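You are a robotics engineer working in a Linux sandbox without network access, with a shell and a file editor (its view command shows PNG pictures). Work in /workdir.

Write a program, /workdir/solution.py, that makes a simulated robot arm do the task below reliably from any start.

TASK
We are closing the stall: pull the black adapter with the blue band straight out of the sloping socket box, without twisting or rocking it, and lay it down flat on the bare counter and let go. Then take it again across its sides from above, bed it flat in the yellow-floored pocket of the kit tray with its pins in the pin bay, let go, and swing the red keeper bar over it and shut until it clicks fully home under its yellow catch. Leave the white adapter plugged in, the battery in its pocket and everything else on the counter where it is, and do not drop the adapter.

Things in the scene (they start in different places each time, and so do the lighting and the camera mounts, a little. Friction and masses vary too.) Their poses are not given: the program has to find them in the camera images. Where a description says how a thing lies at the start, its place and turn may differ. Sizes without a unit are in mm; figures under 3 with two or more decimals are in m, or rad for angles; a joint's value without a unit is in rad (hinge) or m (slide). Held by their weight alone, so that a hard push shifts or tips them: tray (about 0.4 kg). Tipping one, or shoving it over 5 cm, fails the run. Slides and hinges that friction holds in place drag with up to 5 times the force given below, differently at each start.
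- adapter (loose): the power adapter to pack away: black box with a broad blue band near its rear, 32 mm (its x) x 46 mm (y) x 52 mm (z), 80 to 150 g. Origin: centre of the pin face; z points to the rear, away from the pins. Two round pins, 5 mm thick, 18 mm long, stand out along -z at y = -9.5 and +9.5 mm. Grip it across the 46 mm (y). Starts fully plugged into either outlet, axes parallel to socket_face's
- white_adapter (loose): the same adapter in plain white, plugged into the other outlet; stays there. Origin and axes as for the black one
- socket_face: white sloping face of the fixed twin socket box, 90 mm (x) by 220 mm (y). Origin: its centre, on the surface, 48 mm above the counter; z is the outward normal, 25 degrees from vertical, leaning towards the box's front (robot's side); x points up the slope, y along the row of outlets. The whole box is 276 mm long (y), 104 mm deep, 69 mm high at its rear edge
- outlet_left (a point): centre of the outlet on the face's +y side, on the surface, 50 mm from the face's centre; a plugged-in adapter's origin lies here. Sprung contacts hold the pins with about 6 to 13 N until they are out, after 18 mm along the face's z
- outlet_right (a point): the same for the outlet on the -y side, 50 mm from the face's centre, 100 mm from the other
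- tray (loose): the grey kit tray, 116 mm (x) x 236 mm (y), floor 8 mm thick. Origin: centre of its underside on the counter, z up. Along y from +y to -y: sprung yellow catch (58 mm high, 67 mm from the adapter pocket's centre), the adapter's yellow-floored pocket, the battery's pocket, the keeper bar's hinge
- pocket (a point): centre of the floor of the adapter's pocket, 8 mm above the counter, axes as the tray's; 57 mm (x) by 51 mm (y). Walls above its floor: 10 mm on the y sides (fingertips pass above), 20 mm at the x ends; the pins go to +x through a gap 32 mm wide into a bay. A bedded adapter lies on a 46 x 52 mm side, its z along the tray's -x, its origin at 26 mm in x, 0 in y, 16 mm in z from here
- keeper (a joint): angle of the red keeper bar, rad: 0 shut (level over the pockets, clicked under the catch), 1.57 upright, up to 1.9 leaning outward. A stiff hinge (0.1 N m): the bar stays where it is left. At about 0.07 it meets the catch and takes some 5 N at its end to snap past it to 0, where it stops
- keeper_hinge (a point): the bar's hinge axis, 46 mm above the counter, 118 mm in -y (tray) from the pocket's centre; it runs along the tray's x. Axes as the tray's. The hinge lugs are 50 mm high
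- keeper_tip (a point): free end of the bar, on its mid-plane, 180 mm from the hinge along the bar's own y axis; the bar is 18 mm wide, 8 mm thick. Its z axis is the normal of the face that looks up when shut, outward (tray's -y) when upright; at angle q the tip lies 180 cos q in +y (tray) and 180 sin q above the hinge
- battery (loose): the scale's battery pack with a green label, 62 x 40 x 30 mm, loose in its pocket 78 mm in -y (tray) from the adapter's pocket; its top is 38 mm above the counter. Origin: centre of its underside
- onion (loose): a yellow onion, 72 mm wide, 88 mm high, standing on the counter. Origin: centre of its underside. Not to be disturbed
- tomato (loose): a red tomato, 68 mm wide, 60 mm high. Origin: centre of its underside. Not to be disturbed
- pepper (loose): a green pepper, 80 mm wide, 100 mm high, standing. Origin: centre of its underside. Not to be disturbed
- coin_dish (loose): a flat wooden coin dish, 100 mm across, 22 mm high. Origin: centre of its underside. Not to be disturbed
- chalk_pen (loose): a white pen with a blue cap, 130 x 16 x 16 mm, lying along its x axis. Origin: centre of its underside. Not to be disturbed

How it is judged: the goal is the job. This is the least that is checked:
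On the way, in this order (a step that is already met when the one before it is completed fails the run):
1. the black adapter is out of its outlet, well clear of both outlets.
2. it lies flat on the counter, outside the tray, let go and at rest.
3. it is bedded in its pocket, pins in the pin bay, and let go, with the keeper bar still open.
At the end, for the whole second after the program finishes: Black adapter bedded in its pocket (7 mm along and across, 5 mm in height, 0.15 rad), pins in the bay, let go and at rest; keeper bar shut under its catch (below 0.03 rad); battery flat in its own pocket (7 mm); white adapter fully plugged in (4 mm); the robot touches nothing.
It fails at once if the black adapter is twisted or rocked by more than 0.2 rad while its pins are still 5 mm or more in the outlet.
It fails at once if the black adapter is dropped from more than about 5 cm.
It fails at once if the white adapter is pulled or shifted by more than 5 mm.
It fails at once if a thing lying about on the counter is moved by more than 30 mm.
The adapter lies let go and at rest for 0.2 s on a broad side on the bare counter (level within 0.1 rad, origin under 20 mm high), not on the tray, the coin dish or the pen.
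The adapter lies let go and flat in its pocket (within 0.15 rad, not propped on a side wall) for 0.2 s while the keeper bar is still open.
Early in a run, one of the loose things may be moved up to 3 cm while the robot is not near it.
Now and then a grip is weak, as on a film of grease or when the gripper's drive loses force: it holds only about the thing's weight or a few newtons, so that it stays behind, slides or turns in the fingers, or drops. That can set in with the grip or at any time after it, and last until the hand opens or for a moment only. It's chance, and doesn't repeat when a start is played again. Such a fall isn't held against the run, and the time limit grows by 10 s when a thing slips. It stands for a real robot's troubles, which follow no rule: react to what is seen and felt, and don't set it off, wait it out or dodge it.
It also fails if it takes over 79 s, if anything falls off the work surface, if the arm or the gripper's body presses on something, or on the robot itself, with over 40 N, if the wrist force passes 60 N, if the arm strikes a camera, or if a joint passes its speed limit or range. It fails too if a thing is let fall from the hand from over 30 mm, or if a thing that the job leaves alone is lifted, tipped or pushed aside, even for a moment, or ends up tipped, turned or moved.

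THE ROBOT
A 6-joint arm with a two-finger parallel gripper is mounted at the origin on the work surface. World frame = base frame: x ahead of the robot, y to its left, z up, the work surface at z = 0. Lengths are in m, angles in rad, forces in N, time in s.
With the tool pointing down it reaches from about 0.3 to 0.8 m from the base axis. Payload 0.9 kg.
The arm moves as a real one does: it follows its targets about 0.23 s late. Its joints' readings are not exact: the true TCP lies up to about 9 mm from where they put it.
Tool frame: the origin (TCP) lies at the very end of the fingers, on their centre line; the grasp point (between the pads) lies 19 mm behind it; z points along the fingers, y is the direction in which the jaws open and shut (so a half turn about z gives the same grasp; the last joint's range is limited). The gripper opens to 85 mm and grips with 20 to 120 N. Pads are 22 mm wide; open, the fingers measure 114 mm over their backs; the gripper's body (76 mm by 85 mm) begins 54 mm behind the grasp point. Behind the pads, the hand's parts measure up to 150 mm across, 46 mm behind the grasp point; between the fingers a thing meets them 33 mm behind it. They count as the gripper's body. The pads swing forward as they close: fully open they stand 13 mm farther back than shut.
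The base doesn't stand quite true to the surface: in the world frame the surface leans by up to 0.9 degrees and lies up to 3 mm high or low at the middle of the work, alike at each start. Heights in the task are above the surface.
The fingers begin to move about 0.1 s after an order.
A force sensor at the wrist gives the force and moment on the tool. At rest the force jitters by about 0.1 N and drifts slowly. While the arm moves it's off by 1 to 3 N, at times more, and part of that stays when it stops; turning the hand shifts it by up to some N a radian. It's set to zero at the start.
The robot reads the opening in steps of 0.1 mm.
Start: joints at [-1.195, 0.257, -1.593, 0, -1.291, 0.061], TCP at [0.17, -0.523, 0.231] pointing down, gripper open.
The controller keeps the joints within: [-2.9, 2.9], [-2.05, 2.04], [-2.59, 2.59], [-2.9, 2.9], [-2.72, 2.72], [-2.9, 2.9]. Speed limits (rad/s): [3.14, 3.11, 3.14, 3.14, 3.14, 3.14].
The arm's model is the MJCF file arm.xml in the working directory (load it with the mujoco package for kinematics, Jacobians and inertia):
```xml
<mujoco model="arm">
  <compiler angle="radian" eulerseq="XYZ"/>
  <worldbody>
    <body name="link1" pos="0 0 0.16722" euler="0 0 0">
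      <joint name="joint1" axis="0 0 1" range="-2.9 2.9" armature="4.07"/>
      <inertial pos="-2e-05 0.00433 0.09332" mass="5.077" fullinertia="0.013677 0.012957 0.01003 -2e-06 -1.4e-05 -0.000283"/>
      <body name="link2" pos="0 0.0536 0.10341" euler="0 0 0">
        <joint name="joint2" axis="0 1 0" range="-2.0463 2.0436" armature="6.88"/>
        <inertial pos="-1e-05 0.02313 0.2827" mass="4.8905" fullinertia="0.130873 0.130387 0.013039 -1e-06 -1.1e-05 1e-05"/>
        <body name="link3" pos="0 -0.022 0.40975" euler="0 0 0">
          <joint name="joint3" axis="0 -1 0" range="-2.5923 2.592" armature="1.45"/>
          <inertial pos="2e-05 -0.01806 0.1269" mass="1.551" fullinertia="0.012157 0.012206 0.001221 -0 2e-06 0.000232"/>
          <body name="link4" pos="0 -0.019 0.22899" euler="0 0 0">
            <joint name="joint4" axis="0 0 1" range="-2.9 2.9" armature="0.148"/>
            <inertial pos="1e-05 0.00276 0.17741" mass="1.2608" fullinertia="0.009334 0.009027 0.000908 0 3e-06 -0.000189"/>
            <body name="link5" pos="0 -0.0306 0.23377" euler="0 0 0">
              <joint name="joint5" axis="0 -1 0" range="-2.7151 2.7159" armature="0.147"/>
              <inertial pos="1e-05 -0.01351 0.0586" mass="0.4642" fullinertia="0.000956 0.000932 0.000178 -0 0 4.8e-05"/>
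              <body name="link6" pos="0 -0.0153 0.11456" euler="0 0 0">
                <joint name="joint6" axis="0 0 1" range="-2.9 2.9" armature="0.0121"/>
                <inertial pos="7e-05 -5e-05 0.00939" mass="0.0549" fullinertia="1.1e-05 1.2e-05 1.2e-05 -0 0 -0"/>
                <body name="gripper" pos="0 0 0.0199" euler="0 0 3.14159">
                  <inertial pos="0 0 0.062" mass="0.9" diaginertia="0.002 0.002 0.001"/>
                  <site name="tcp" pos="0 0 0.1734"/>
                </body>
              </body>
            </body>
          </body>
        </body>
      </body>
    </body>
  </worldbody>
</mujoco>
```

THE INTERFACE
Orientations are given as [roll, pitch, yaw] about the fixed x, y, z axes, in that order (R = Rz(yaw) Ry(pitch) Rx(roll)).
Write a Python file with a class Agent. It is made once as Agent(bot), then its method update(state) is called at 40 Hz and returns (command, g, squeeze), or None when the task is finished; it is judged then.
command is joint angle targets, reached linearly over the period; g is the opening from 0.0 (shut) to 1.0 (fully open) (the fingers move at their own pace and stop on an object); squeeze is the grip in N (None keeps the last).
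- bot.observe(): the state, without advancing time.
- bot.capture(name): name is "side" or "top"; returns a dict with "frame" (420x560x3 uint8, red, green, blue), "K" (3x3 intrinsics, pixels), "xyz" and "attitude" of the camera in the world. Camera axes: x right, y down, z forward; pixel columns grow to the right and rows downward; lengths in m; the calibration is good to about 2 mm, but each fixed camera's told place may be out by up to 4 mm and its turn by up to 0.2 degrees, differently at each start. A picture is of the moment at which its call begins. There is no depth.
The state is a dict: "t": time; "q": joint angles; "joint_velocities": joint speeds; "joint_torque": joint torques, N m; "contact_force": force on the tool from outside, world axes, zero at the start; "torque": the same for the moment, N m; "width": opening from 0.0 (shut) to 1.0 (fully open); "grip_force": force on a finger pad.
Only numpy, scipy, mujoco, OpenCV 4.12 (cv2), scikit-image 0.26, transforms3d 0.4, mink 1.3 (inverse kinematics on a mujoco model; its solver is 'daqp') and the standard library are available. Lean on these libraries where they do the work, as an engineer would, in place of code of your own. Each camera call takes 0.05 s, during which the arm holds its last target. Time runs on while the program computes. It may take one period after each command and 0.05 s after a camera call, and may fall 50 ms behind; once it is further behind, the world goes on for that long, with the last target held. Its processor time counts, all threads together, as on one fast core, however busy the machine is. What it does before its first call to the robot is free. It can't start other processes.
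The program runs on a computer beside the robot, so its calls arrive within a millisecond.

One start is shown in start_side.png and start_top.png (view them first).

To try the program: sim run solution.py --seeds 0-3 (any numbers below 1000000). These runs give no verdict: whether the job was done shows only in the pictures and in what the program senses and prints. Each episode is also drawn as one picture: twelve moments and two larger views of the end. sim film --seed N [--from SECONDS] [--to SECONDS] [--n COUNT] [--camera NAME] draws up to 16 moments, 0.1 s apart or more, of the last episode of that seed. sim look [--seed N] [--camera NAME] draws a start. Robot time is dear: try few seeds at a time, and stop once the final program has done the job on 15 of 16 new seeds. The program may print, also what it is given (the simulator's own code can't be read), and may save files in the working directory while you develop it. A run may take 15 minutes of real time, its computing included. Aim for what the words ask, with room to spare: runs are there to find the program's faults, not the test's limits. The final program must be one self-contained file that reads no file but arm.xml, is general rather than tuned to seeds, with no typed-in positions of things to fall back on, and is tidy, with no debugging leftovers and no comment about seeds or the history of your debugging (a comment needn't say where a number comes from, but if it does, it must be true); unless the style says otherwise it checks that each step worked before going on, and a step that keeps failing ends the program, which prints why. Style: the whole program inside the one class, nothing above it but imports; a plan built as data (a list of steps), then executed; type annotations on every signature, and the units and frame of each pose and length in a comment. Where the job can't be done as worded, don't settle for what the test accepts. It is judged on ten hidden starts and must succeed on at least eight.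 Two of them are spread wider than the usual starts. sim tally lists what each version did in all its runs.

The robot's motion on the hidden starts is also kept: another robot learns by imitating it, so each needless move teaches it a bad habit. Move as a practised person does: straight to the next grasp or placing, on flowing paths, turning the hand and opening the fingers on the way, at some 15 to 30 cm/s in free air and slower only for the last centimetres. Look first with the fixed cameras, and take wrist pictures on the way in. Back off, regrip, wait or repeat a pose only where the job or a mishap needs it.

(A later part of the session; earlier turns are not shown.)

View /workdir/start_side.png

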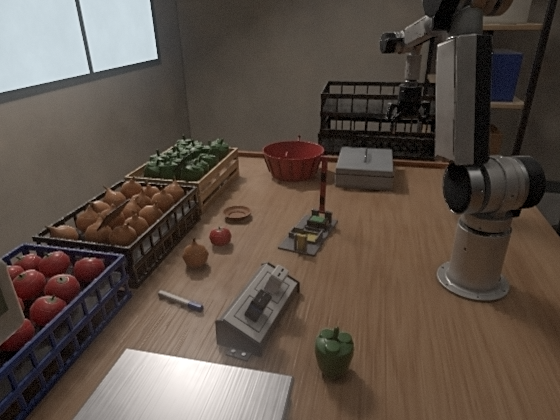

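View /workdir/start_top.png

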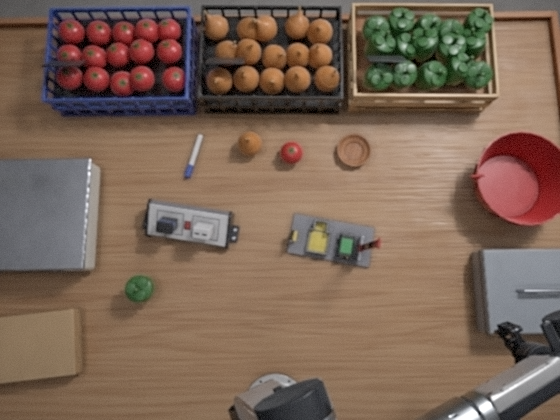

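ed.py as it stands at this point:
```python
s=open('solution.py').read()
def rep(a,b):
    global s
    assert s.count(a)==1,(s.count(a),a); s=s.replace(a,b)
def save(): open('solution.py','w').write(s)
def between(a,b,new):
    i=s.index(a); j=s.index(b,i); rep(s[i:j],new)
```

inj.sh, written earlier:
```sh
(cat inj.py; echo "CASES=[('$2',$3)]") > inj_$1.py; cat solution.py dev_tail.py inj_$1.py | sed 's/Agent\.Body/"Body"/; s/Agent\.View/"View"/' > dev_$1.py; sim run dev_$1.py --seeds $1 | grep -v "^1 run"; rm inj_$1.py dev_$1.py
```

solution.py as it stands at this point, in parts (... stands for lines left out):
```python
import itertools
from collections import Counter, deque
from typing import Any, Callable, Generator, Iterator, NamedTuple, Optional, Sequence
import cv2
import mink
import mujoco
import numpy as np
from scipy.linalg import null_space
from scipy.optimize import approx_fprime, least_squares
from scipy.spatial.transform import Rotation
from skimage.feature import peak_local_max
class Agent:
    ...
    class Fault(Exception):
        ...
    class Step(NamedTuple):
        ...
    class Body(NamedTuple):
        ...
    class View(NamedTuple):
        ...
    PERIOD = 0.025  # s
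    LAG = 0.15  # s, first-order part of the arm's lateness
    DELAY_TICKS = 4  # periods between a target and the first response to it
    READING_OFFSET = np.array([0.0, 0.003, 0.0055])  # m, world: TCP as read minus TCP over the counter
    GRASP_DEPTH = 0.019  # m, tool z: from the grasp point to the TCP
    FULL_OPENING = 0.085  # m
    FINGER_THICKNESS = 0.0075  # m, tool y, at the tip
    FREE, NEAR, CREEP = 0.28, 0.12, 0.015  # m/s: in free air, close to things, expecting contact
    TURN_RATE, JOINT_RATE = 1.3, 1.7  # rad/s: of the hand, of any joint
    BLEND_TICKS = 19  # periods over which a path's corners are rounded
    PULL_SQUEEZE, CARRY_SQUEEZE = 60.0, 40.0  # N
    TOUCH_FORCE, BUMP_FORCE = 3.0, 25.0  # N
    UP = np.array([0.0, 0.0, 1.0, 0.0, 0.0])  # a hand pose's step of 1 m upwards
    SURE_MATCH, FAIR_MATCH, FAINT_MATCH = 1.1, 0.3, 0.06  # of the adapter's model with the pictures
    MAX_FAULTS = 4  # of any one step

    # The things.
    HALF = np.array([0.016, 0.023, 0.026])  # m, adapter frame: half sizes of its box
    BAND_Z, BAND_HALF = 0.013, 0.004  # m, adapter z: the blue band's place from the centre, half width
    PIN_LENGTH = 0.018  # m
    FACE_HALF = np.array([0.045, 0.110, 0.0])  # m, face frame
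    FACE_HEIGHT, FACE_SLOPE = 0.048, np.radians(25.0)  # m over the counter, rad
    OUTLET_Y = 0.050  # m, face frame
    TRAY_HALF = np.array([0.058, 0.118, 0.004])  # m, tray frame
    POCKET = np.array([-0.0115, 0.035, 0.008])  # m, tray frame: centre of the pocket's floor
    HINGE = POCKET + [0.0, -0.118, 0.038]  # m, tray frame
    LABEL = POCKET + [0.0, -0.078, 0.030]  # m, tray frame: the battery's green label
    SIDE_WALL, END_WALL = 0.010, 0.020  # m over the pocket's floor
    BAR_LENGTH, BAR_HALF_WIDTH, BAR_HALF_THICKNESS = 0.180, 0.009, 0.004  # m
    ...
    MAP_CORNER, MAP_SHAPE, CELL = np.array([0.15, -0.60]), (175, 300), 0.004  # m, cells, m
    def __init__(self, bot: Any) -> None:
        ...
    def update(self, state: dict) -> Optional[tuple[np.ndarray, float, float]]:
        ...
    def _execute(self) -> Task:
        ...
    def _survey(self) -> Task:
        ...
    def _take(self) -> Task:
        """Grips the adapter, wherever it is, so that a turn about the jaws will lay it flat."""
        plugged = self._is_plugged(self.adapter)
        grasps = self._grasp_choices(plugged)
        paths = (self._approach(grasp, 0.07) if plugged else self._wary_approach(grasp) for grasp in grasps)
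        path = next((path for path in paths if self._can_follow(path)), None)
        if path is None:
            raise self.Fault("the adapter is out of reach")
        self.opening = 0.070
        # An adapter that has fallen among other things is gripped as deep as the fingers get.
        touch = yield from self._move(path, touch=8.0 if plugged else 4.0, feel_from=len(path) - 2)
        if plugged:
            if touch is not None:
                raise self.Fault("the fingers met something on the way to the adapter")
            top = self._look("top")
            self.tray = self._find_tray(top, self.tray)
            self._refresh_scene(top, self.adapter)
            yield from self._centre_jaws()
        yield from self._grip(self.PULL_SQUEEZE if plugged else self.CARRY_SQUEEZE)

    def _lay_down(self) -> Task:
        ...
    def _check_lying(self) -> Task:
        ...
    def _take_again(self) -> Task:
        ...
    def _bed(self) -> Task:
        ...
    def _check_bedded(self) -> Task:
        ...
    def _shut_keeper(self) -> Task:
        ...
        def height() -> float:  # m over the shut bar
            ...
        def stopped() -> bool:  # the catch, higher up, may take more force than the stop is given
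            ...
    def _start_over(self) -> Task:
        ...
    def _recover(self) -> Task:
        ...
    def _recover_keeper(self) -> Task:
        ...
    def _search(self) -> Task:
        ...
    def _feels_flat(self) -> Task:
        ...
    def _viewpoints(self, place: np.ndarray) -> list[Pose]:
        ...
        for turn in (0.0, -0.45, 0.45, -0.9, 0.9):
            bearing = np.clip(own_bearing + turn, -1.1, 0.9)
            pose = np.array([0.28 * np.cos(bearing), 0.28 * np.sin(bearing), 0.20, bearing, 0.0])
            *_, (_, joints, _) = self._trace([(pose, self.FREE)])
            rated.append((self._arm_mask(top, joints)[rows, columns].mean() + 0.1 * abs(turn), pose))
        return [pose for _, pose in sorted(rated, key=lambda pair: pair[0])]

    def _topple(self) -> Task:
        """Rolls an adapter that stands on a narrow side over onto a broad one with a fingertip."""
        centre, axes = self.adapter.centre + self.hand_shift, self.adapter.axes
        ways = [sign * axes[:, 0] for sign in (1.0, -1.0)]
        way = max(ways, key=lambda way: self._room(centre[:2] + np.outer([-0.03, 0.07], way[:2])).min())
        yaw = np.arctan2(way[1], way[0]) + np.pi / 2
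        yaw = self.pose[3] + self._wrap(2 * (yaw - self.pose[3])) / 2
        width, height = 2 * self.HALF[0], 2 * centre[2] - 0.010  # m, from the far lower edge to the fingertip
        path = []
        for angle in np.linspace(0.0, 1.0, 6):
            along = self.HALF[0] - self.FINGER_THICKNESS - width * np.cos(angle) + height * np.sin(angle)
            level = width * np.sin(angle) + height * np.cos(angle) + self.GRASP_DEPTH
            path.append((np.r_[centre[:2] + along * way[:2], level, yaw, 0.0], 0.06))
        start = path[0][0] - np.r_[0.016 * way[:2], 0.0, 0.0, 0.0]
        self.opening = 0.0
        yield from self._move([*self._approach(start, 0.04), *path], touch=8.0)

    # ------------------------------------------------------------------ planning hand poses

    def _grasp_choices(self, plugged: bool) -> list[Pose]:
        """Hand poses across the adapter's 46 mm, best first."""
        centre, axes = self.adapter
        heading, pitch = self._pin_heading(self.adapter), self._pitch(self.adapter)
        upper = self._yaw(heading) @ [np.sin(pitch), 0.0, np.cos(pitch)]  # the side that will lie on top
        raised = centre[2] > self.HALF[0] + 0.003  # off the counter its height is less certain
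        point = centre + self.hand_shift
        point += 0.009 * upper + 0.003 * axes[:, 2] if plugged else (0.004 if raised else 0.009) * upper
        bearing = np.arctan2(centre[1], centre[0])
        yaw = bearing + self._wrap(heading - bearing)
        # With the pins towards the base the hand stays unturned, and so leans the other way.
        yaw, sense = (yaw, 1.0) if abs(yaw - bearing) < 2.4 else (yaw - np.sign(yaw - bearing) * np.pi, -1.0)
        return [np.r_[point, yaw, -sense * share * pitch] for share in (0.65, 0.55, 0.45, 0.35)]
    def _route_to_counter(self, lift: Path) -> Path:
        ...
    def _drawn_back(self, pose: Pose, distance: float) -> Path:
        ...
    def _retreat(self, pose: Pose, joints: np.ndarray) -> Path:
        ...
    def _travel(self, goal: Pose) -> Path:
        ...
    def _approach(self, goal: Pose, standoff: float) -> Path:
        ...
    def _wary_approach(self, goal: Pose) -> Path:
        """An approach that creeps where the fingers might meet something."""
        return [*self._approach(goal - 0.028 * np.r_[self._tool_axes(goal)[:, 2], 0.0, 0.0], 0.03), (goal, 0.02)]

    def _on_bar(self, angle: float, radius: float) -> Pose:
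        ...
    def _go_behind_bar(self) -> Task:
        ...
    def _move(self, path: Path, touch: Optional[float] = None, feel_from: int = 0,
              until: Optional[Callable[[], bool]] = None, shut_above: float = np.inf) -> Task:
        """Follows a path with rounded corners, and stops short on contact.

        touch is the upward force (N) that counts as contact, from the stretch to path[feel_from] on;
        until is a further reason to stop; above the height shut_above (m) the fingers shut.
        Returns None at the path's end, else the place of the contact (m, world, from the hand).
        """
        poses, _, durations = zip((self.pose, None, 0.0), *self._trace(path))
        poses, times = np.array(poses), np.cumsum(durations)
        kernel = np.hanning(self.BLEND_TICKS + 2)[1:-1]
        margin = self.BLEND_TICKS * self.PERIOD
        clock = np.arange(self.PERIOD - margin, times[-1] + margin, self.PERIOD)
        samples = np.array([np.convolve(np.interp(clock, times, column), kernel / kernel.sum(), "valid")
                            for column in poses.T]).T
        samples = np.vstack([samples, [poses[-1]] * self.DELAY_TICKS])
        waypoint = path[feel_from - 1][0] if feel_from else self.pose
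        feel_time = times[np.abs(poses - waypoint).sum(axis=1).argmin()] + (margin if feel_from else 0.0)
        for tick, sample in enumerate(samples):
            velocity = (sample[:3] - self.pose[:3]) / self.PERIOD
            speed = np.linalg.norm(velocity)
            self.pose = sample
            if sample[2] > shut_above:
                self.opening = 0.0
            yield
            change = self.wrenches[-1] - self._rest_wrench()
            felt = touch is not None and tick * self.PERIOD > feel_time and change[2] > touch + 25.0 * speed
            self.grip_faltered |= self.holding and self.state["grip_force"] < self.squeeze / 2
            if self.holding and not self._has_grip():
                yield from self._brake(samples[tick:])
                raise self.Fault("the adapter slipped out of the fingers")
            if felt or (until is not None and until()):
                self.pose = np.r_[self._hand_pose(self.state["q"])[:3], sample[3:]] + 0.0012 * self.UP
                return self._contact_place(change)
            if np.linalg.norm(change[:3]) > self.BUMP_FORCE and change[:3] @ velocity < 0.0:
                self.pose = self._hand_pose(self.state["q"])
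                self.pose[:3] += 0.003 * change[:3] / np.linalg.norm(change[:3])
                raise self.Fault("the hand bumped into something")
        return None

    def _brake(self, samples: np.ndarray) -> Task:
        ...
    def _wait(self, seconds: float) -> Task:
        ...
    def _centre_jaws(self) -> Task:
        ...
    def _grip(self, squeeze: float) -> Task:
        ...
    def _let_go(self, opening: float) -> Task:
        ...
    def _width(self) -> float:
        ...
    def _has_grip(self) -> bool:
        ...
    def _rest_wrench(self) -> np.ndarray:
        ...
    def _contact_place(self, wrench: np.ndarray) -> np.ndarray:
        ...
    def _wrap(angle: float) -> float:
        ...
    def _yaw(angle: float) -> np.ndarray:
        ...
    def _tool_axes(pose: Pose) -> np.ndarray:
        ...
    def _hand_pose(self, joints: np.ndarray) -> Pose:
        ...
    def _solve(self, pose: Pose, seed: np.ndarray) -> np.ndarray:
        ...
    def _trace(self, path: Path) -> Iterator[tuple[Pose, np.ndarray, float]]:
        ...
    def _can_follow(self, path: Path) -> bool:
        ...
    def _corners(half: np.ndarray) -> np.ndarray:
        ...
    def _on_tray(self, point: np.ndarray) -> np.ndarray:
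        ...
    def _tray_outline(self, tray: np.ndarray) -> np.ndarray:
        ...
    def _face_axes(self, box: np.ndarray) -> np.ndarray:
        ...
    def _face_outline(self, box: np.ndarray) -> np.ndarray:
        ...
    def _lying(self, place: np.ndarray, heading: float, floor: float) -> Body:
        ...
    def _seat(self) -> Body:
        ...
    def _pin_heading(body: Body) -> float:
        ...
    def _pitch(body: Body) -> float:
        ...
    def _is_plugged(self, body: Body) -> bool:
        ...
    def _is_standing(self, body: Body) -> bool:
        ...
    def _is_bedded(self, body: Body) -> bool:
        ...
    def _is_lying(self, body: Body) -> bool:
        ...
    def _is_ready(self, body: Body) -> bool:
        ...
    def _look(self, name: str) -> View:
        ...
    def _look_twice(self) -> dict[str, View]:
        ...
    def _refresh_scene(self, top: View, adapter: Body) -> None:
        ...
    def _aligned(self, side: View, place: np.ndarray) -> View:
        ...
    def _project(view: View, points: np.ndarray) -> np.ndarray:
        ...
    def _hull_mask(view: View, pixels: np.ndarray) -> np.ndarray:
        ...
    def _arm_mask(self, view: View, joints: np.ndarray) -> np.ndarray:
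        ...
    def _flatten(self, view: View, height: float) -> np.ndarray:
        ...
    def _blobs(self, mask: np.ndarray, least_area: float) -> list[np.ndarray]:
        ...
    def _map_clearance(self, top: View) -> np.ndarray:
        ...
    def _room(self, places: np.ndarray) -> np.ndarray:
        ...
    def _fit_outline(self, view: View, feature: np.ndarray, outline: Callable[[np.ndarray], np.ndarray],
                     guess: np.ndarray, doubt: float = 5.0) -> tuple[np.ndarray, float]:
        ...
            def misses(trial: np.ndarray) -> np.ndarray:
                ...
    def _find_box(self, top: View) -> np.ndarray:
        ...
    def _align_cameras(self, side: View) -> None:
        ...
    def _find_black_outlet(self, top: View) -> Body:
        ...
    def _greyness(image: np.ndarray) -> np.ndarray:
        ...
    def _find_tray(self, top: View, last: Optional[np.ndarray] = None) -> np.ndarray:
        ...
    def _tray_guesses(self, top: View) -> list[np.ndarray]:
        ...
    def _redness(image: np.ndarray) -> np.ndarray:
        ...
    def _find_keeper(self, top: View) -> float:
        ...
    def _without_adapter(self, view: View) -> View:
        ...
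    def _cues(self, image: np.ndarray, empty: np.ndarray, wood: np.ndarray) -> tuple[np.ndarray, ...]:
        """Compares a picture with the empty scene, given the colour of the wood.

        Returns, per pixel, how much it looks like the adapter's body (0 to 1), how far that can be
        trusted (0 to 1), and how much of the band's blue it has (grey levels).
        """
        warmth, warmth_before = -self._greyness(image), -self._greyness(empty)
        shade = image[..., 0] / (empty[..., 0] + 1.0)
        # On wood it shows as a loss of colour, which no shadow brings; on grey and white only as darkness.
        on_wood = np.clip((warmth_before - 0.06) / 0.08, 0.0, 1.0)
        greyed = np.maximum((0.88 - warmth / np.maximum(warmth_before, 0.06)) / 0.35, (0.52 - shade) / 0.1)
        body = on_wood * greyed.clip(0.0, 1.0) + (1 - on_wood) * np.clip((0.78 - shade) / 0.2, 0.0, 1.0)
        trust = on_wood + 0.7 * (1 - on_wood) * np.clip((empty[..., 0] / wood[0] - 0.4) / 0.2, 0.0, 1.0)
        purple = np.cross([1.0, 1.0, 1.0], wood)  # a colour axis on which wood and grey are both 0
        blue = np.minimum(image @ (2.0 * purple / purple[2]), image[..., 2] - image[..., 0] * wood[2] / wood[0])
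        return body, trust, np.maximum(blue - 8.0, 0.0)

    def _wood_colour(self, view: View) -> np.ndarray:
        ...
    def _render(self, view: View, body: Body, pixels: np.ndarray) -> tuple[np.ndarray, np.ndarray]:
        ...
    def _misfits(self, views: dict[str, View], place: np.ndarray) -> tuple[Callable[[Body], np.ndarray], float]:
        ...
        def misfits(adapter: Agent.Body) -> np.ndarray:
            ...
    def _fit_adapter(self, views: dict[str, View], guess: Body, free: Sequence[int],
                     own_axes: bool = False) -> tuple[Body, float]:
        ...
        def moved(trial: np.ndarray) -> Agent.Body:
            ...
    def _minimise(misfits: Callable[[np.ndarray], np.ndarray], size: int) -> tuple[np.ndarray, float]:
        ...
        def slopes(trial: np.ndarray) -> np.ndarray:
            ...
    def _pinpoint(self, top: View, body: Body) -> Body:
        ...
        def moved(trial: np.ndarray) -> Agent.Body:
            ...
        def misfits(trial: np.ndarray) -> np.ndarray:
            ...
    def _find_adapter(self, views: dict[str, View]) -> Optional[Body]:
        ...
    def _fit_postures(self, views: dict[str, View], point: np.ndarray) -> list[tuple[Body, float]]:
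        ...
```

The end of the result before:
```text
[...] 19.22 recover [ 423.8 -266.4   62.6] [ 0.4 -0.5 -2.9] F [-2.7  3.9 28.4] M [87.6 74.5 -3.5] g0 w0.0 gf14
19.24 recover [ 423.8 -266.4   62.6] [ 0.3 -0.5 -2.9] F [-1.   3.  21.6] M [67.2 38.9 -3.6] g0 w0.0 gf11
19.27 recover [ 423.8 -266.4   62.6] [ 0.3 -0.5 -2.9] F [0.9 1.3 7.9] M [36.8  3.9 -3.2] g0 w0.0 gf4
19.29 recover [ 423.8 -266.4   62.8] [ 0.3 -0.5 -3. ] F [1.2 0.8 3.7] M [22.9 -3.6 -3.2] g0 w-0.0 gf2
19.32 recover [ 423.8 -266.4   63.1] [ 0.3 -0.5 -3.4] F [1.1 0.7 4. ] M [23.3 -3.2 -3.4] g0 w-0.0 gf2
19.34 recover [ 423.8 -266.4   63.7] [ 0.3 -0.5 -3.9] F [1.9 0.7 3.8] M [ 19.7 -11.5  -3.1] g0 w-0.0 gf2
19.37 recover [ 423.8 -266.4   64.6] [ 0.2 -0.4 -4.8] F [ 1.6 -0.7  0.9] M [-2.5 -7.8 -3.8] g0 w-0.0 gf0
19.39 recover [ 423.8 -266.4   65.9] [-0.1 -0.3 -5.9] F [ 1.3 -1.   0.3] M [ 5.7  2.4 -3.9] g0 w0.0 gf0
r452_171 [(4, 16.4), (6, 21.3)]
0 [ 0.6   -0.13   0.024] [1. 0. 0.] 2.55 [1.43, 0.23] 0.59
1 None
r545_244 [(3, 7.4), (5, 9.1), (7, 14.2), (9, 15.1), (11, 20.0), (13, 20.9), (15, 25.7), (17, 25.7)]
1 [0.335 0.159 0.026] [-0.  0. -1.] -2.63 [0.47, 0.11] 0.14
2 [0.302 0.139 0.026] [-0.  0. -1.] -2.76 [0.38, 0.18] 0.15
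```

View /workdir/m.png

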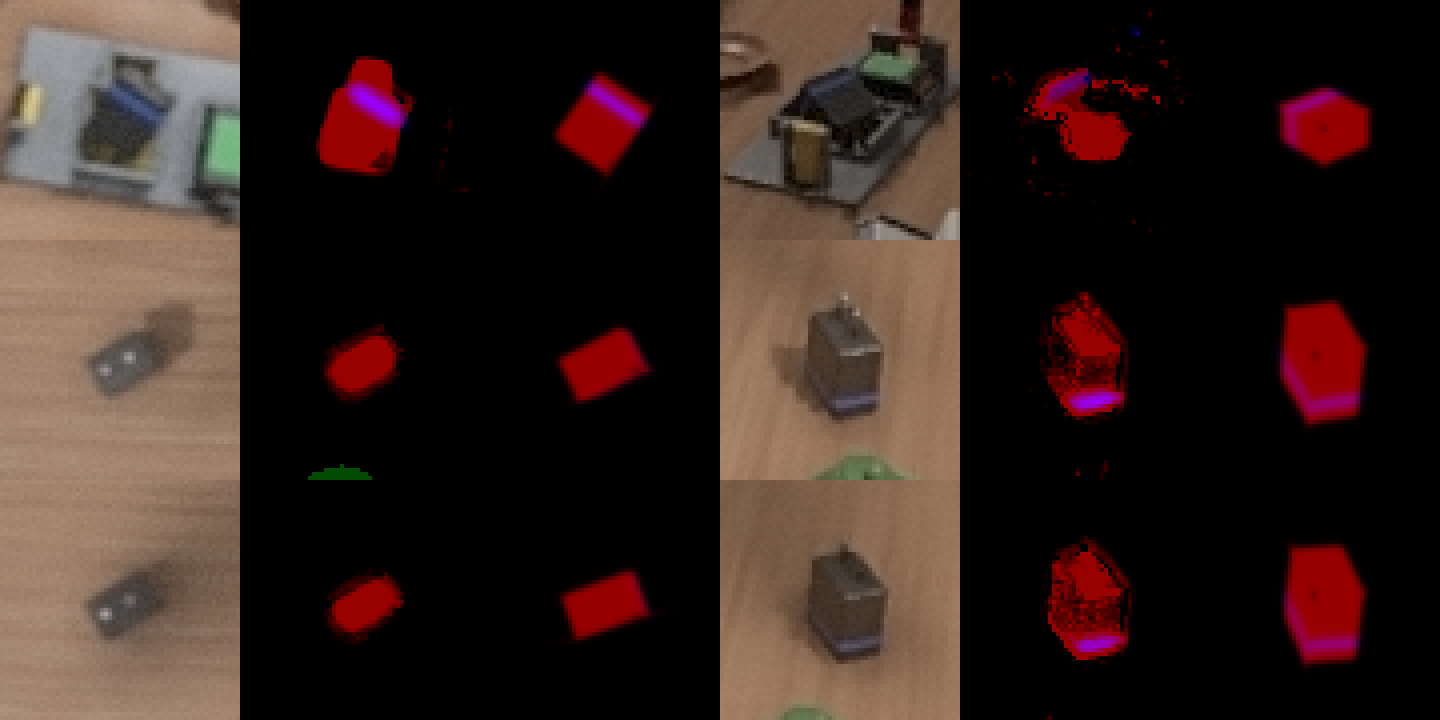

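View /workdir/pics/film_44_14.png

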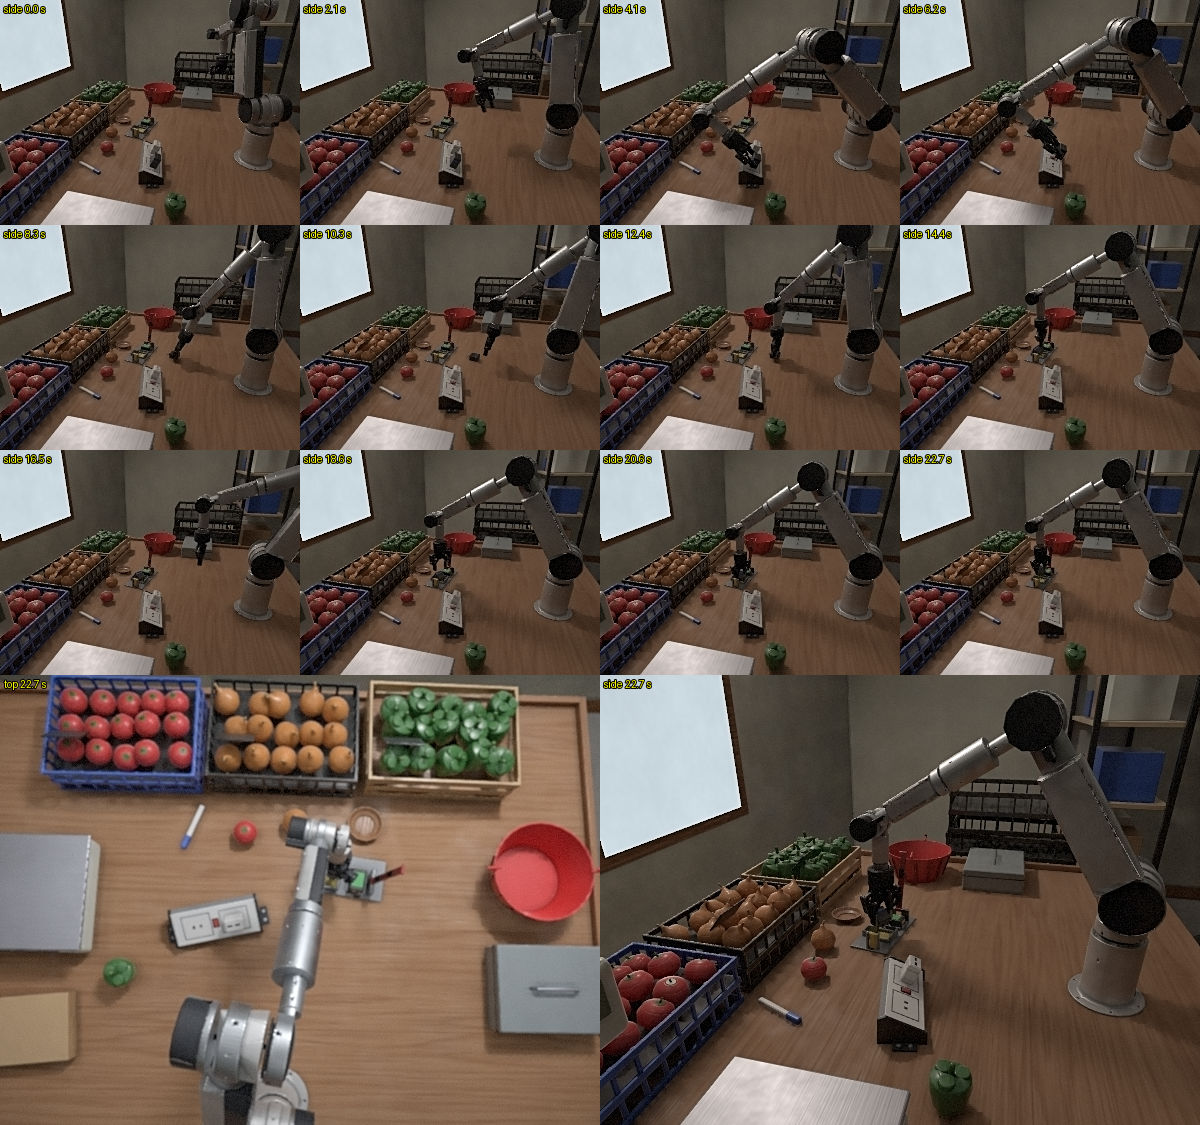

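```bash
cd /workdir; python - <<'E'
from ed import *
between('''    def _topple(''','''    # ------------------------------------------------------------------ planning''','''    def _topple(self) -> Task:
        """Takes an adapter that stands on a narrow side by its top, and tips it over onto a broad one."""
        centre, axes = self.adapter.centre + self.hand_shift, self.adapter.axes
        # m, of the grasp point over the counter: with the pins to one side, a fingertip has to stay above them
        height = 2 * centre[2] + (0.009 if abs(axes[2, 1]) > 0.7 else 0.0)
        ways = [sign * axes[:2, 0] / np.linalg.norm(axes[:2, 0]) for sign in (1.0, -1.0)]
        ways.sort(key=lambda way: -self._room(centre[:2] + np.outer([0.04, 0.08, 0.12], way)).min())
        for way in ways:
            heading = np.arctan2(way[1], way[0])
            yaw = self.pose[3] + self._wrap(2 * (heading - self.pose[3])) / 2
            arc = []
            for angle in np.linspace(0.0, 0.9, 6):  # rad, about its lower edge, raised a little
                along = self.HALF[0] * (1 - np.cos(angle)) + height * np.sin(angle)
                level = (self.HALF[0] + 0.005) * np.sin(angle) + height * np.cos(angle)
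                arc.append((np.r_[centre[:2] + along * way, level, yaw, -angle * np.cos(yaw - heading)], 0.1))
            approach = self._wary_approach(arc[0][0])
            if self._can_follow([*approach, *arc]):
                self.opening = 0.078
                if (yield from self._move(approach, touch=4.0, feel_from=len(approach) - 2)) is not None:
                    yield from self._move([(self.pose + 0.005 * self.UP, self.NEAR)])
                yield from self._grip(self.CARRY_SQUEEZE)
                yield from self._move(arc[1:], touch=8.0)
                yield from self._let_go(0.078)
                return
        raise self.Fault("the adapter stands where the hand cannot tip it over")

''')
rep('''        # An adapter that has fallen among other things is gripped as deep as the fingers get.
''','')
rep('''            yield from self._centre_jaws()
        yield''','''            yield from self._centre_jaws()
        elif touch is not None:  # among other things: grip as deep as the pads have room to swing
            yield from self._move([(self.pose + 0.007 * self.UP, self.NEAR)])
        yield''')
rep("0.03), (goal, 0.02)]","0.03), (goal, self.CREEP)]")
rep("goal - 0.028 * np.r_","goal - 0.024 * np.r_")
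rep('''            if np.linalg.norm(change[:3]) > self.BUMP_FORCE and change[:3] @ velocity < 0.0:
                self.pose = self._hand_pose(self.state["q"])
                self.pose[:3] += 0.003 * change[:3] / np.linalg.norm(change[:3])
''','''            force = self.state["contact_force"]
            if np.linalg.norm(force) > self.BUMP_FORCE and force @ velocity < 0.0:
                self.pose = self._hand_pose(self.state["q"])
                self.pose[:3] += 0.003 * force / np.linalg.norm(force)
''')
rep("TOUCH_FORCE, BUMP_FORCE = 3.0, 25.0","TOUCH_FORCE, BUMP_FORCE = 3.0, 30.0")
rep("warmth / np.maximum(warmth_before, 0.06)","warmth / warmth_before.clip(0.06, 0.28)")
rep("        purple = np.cross","        trust *= np.where(empty[..., 1] > 0.85 * empty[..., 0], 1 - 0.5 * on_wood, 1.0)  # yellow greys in shadow\n        purple = np.cross")
save()
E
sh inj.sh 10 lay_down 1.2;  sh inj.sh 12 bed 1.6;  sh inj.sh 14 bed 1.25; sh inj.sh 15 lay_down 1.5; sh inj.sh 16 bed 0.8
```

```text
seed 10: ran (29.91 s, 0.63 s of it while the program computed)
  peaks (forces smoothed over 0.04 s; joint_speed as a share of its limit): {'wrist_N': 25.15, 'joint_speed': 0.48}
  printed:
    [0.0 survey] [0.2 take] centred 6.8 [5.2 lay down] INJECT lay_down 1.2 [ 0.478  0.183  0.148 -0.214 -0.497]
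    7.2 s, lay down: the adapter slipped out of the fingers
    [7.2 recover] found (array([0.335, 0.159, 0.026]), 'up', array([-0.,  0., -1.]), 'head', -2.63) 0.13
    touch z 52.1 at [-5. -1.] [-0.3  0.7 22.2] found (array([0.334, 0.161, 0.026]), 'up', array([-0.,  0., -1.]), 'head', -2.75) 0.12
    14.8 s, lay down: the adapter still stands on a narrow side
    [14.8 recover] found (array([0.334, 0.16 , 0.026]), 'up', array([-0.,  0., -1.]), 'head', -2.74) 0.11
    touch z 52.2 at [-6.  5.] [ 0.4 -0.4 24.9] found (array([0.334, 0.163, 0.026]), 'up', array([-0.,  0., -1.]), 'head', -2.77) 0.11
    21.6 s, lay down: the adapter still stands on a narrow side
    [21.6 recover] found (array([0.334, 0.163, 0.026]), 'up', array([-0.,  0., -1.]), 'head', -2.74) 0.12
    touch z 52.2 at [-4.  1.] [ 0.5  0.1 23.8] found (array([0.334, 0.164, 0.026]), 'up', array([-0.,  0., -1.]), 'head', -2.68) 0.14
    28.3 s, lay down: the adapter still stands on a narrow side
    Giving up: 'lay down' keeps failing.
    logs/r545_244.pkl
seed 10 drawn, picture: /workdir/pics/film_45_10.png
seed 12: ran (38.5 s, 0.3 s of it while the program computed)
  peaks (forces smoothed over 0.04 s; joint_speed as a share of its limit): {'wrist_N': 24.81, 'joint_speed': 0.39}
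  printed:
    [0.0 survey] [0.2 take] centred 0.0 [5.3 lay down] touch z 26.9 at [52. -5.] [-3.   0.5 13.3] [9.1 check lying] fit [1.  1.8 0. ] 0.02 1.29 tray [ 434.4 -303.5  -21.1]
    pin [1.  0.8] -0.015 [10.2 take again] [11.9 bed] INJECT bed 1.6 [ 0.425 -0.265  0.1   -0.021  0.   ]
    14.4 s, bed: the adapter slipped out of the fingers
    [14.4 recover] found (array([ 0.422, -0.259,  0.041]), 'up', array([1., 0., 0.]), 'head', -0.02) 0.27
    [16.4 take] [20.4 lay down] touch z 36.7 at [-10.  21.] [-1.9 -0.1 16. ] [23.6 check lying] fit [3.6 2.2 0. ] 0.014 1.31 tray [ 432.2 -292.7  -38.9]
    pin [3.8 1.6] -0.003 [24.9 take again] [26.8 bed] touch z 38.5 at [-6. -8.] [-1.5  1.9 14.8] [30.8 check bedded] fit [-1.8  3.8  0. ] 0.002 0.63 tray [ 432.3 -293.   -37.2]
    [33.1 shut keeper] touch z 69.3 at [  4. -11.] [-0.5  0.6  8.3] 37.1 s: the adapter is bedded and the keeper bar is shut.
    logs/r516_301.pkl
seed 12 drawn, picture: /workdir/pics/film_46_12.png
seed 14: ran (51.83 s, 0.53 s of it while the program computed)
  peaks (forces smoothed over 0.04 s; joint_speed as a share of its limit): {'wrist_N': 25.15, 'joint_speed': 0.42}
  printed:
    [0.0 survey] [0.2 take] centred -3.7 [5.2 lay down] touch z 25.1 at [48. 10.] [-2.9  3.2 17.8] [9.2 check lying] fit [-2.7  2.3  0. ] -0.029 1.43 tray [ 601.4 -167.4 -160.3]
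    pin [-1.7  2.2] -0.009 [10.3 take again] [11.9 bed] INJECT bed 1.25 [ 0.545 -0.138  0.108 -0.162  0.   ]
    14.1 s, bed: the adapter slipped out of the fingers
    [14.1 recover] found (array([ 0.599, -0.13 ,  0.041]), 'up', array([1., 0., 0.]), 'head', 2.66) 0.41
    [16.4 take] [21.0 lay down] touch z 37.3 at [ 0. -5.] [-0.9  0.3  6.2] [24.7 check lying] fit [-16.6 -14.3   0. ] -0.136 1.13 tray [ 599.8 -168.3 -144. ]
    pin [-16.6 -15.8] 3.114 26.1 s, check lying: the adapter does not yet lie in line with the pocket
    [26.1 recover] pin [-16.9 -15.9] -3.138 found (array([ 0.441, -0.093,  0.016]), 'up', array([1., 0., 0.]), 'head', 0.85) 0.15
    [29.0 take] [33.2 lay down] touch z 25.2 at [28. 20.] [-2.6  0.1  9.3] [37.2 check lying] fit [-5.3  2.7  0. ] 0.022 1.38 tray [ 599.8 -168.2 -144. ]
    pin [-4.3  2.4] 0.009 [38.5 take again] [40.4 bed] touch z 38.0 at [-1. -7.] [-1.6  1.7 13.5] [44.1 check bedded] fit [-0.2 -0.5  0. ] 0.037 0.64 tray [ 600.  -166.9 -143.8]
    [46.4 shut keeper] touch z 69.0 at [-12.   7.] [-1.9  0.2  6.3] 50.4 s: the adapter is bedded and the keeper bar is shut.
    logs/r452_171.pkl
seed 14 drawn, picture: /workdir/pics/film_47_14.png
seed 15: ran (50.98 s, 0.2 s of it while the program computed)
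  peaks (forces smoothed over 0.04 s; joint_speed as a share of its limit): {'wrist_N': 44.22, 'joint_speed': 0.41}
  printed:
    [0.0 survey] [0.2 take] centred 0.0 [5.3 lay down] INJECT lay_down 1.5 [ 0.476  0.12   0.141 -0.188 -0.28 ]
    7.7 s, lay down: the adapter slipped out of the fingers
    [7.7 recover] found None 0.03
    pin [ 68.3 452.9] 3.091 found (array([ 0.268, -0.078,  0.016]), 'up', array([1., 0., 0.]), 'head', 1.84) 0.17
    [10.6 take] [15.8 lay down] touch z 25.3 at [ 10. -14.] [-2.1  0.5 14.2] [20.4 check lying] fit [-9.6  3.6  0. ] -0.058 1.28 tray [ 449.4 -309.2  -64.5]
    pin [-9.1  3.1] -0.075 [21.7 take again] [23.4 bed] touch z 38.4 at [ -0. -11.] [-1.4  1.8 16. ] [27.4 check bedded] fit [-0.4  1.1  0. ] 0.001 0.6 tray [ 449.5 -309.2  -65.6]
    [29.6 shut keeper] touch z 206.8 at [ 4. 21.] [-2.5 -6.2 36.7] 31.7 s, shut keeper: the bar stopped 138 mm short of home
    [31.7 recover] 35.0 s, shut keeper: the hand bumped into something
    [35.0 recover] [38.8 shut keeper] 42.2 s, shut keeper: the fingers did not feel the bar reach its stop
    [42.2 recover] [46.1 shut keeper] 49.6 s, shut keeper: the fingers did not feel the bar reach its stop
    Giving up: 'shut keeper' keeps failing.
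    logs/r513_203.pkl
seed 15 drawn, picture: /workdir/pics/film_48_15.png
seed 16: ran (31.88 s, 0.48 s of it while the program computed)
  peaks (forces smoothed over 0.04 s; joint_speed as a share of its limit): {'wrist_N': 26.05, 'joint_speed': 0.51}
  printed:
    [0.0 survey] [0.2 take] centred 3.7 [5.4 lay down] touch z 27.7 at [47. 10.] [-2.7  0.3 13.6] [8.9 check lying] fit [-0.3 -4.7  0. ] -0.029 1.33 tray [ 567.7 -224.4   93.8]
    pin [-0.6 -5.3] -0.033 [10.1 take again] [11.9 bed] INJECT bed 0.8 [ 0.536 -0.04   0.108  0.082  0.   ]
    13.6 s, bed: the adapter slipped out of the fingers
    [13.6 recover] pin [ -3.7 -64.9] 0.032 found (array([ 0.533, -0.065,  0.016]), 'up', array([1., 0., 0.]), 'head', 0.13) 0.15
    [15.6 take again] touch z 32.0 at [ -0. -48.] [-2.1  0.  13.3] 17.7 s, take again: the fingers met something on the way to the adapter
    [17.7 recover] pin [ -3.8 -64.8] 0.034 found (array([ 0.533, -0.065,  0.016]), 'up', array([1., 0., 0.]), 'head', 0.13) 0.13
    [19.9 take again] touch z 32.1 at [ 10. -39.] [-1.5 -0.2  8.8] 22.0 s, take again: the fingers met something on the way to the adapter
    [22.0 recover] pin [ -3.8 -64.8] 0.034 found (array([ 0.533, -0.065,  0.016]), 'up', array([1., 0., 0.]), 'head', 0.13) 0.16
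    [24.1 take again] touch z 32.1 at [ -4. -42.] [-0.7  0.3  8.8] 26.2 s, take again: the fingers met something on the way to the adapter
    [26.2 recover] pin [ -3.8 -65. ] 0.029 found (array([ 0.533, -0.065,  0.016]), 'up', array([1., 0., 0.]), 'head', 0.13) 0.13
    [28.4 take again] touch z 32.1 at [ 15. -54.] [-1.6  0.8  8.8] 30.5 s, take again: the fingers met something on the way to the adapter
    Giving up: 'take again' keeps failing.
    logs/r542_298.pkl
seed 16 drawn, picture: /workdir/pics/film_49_16.png
```

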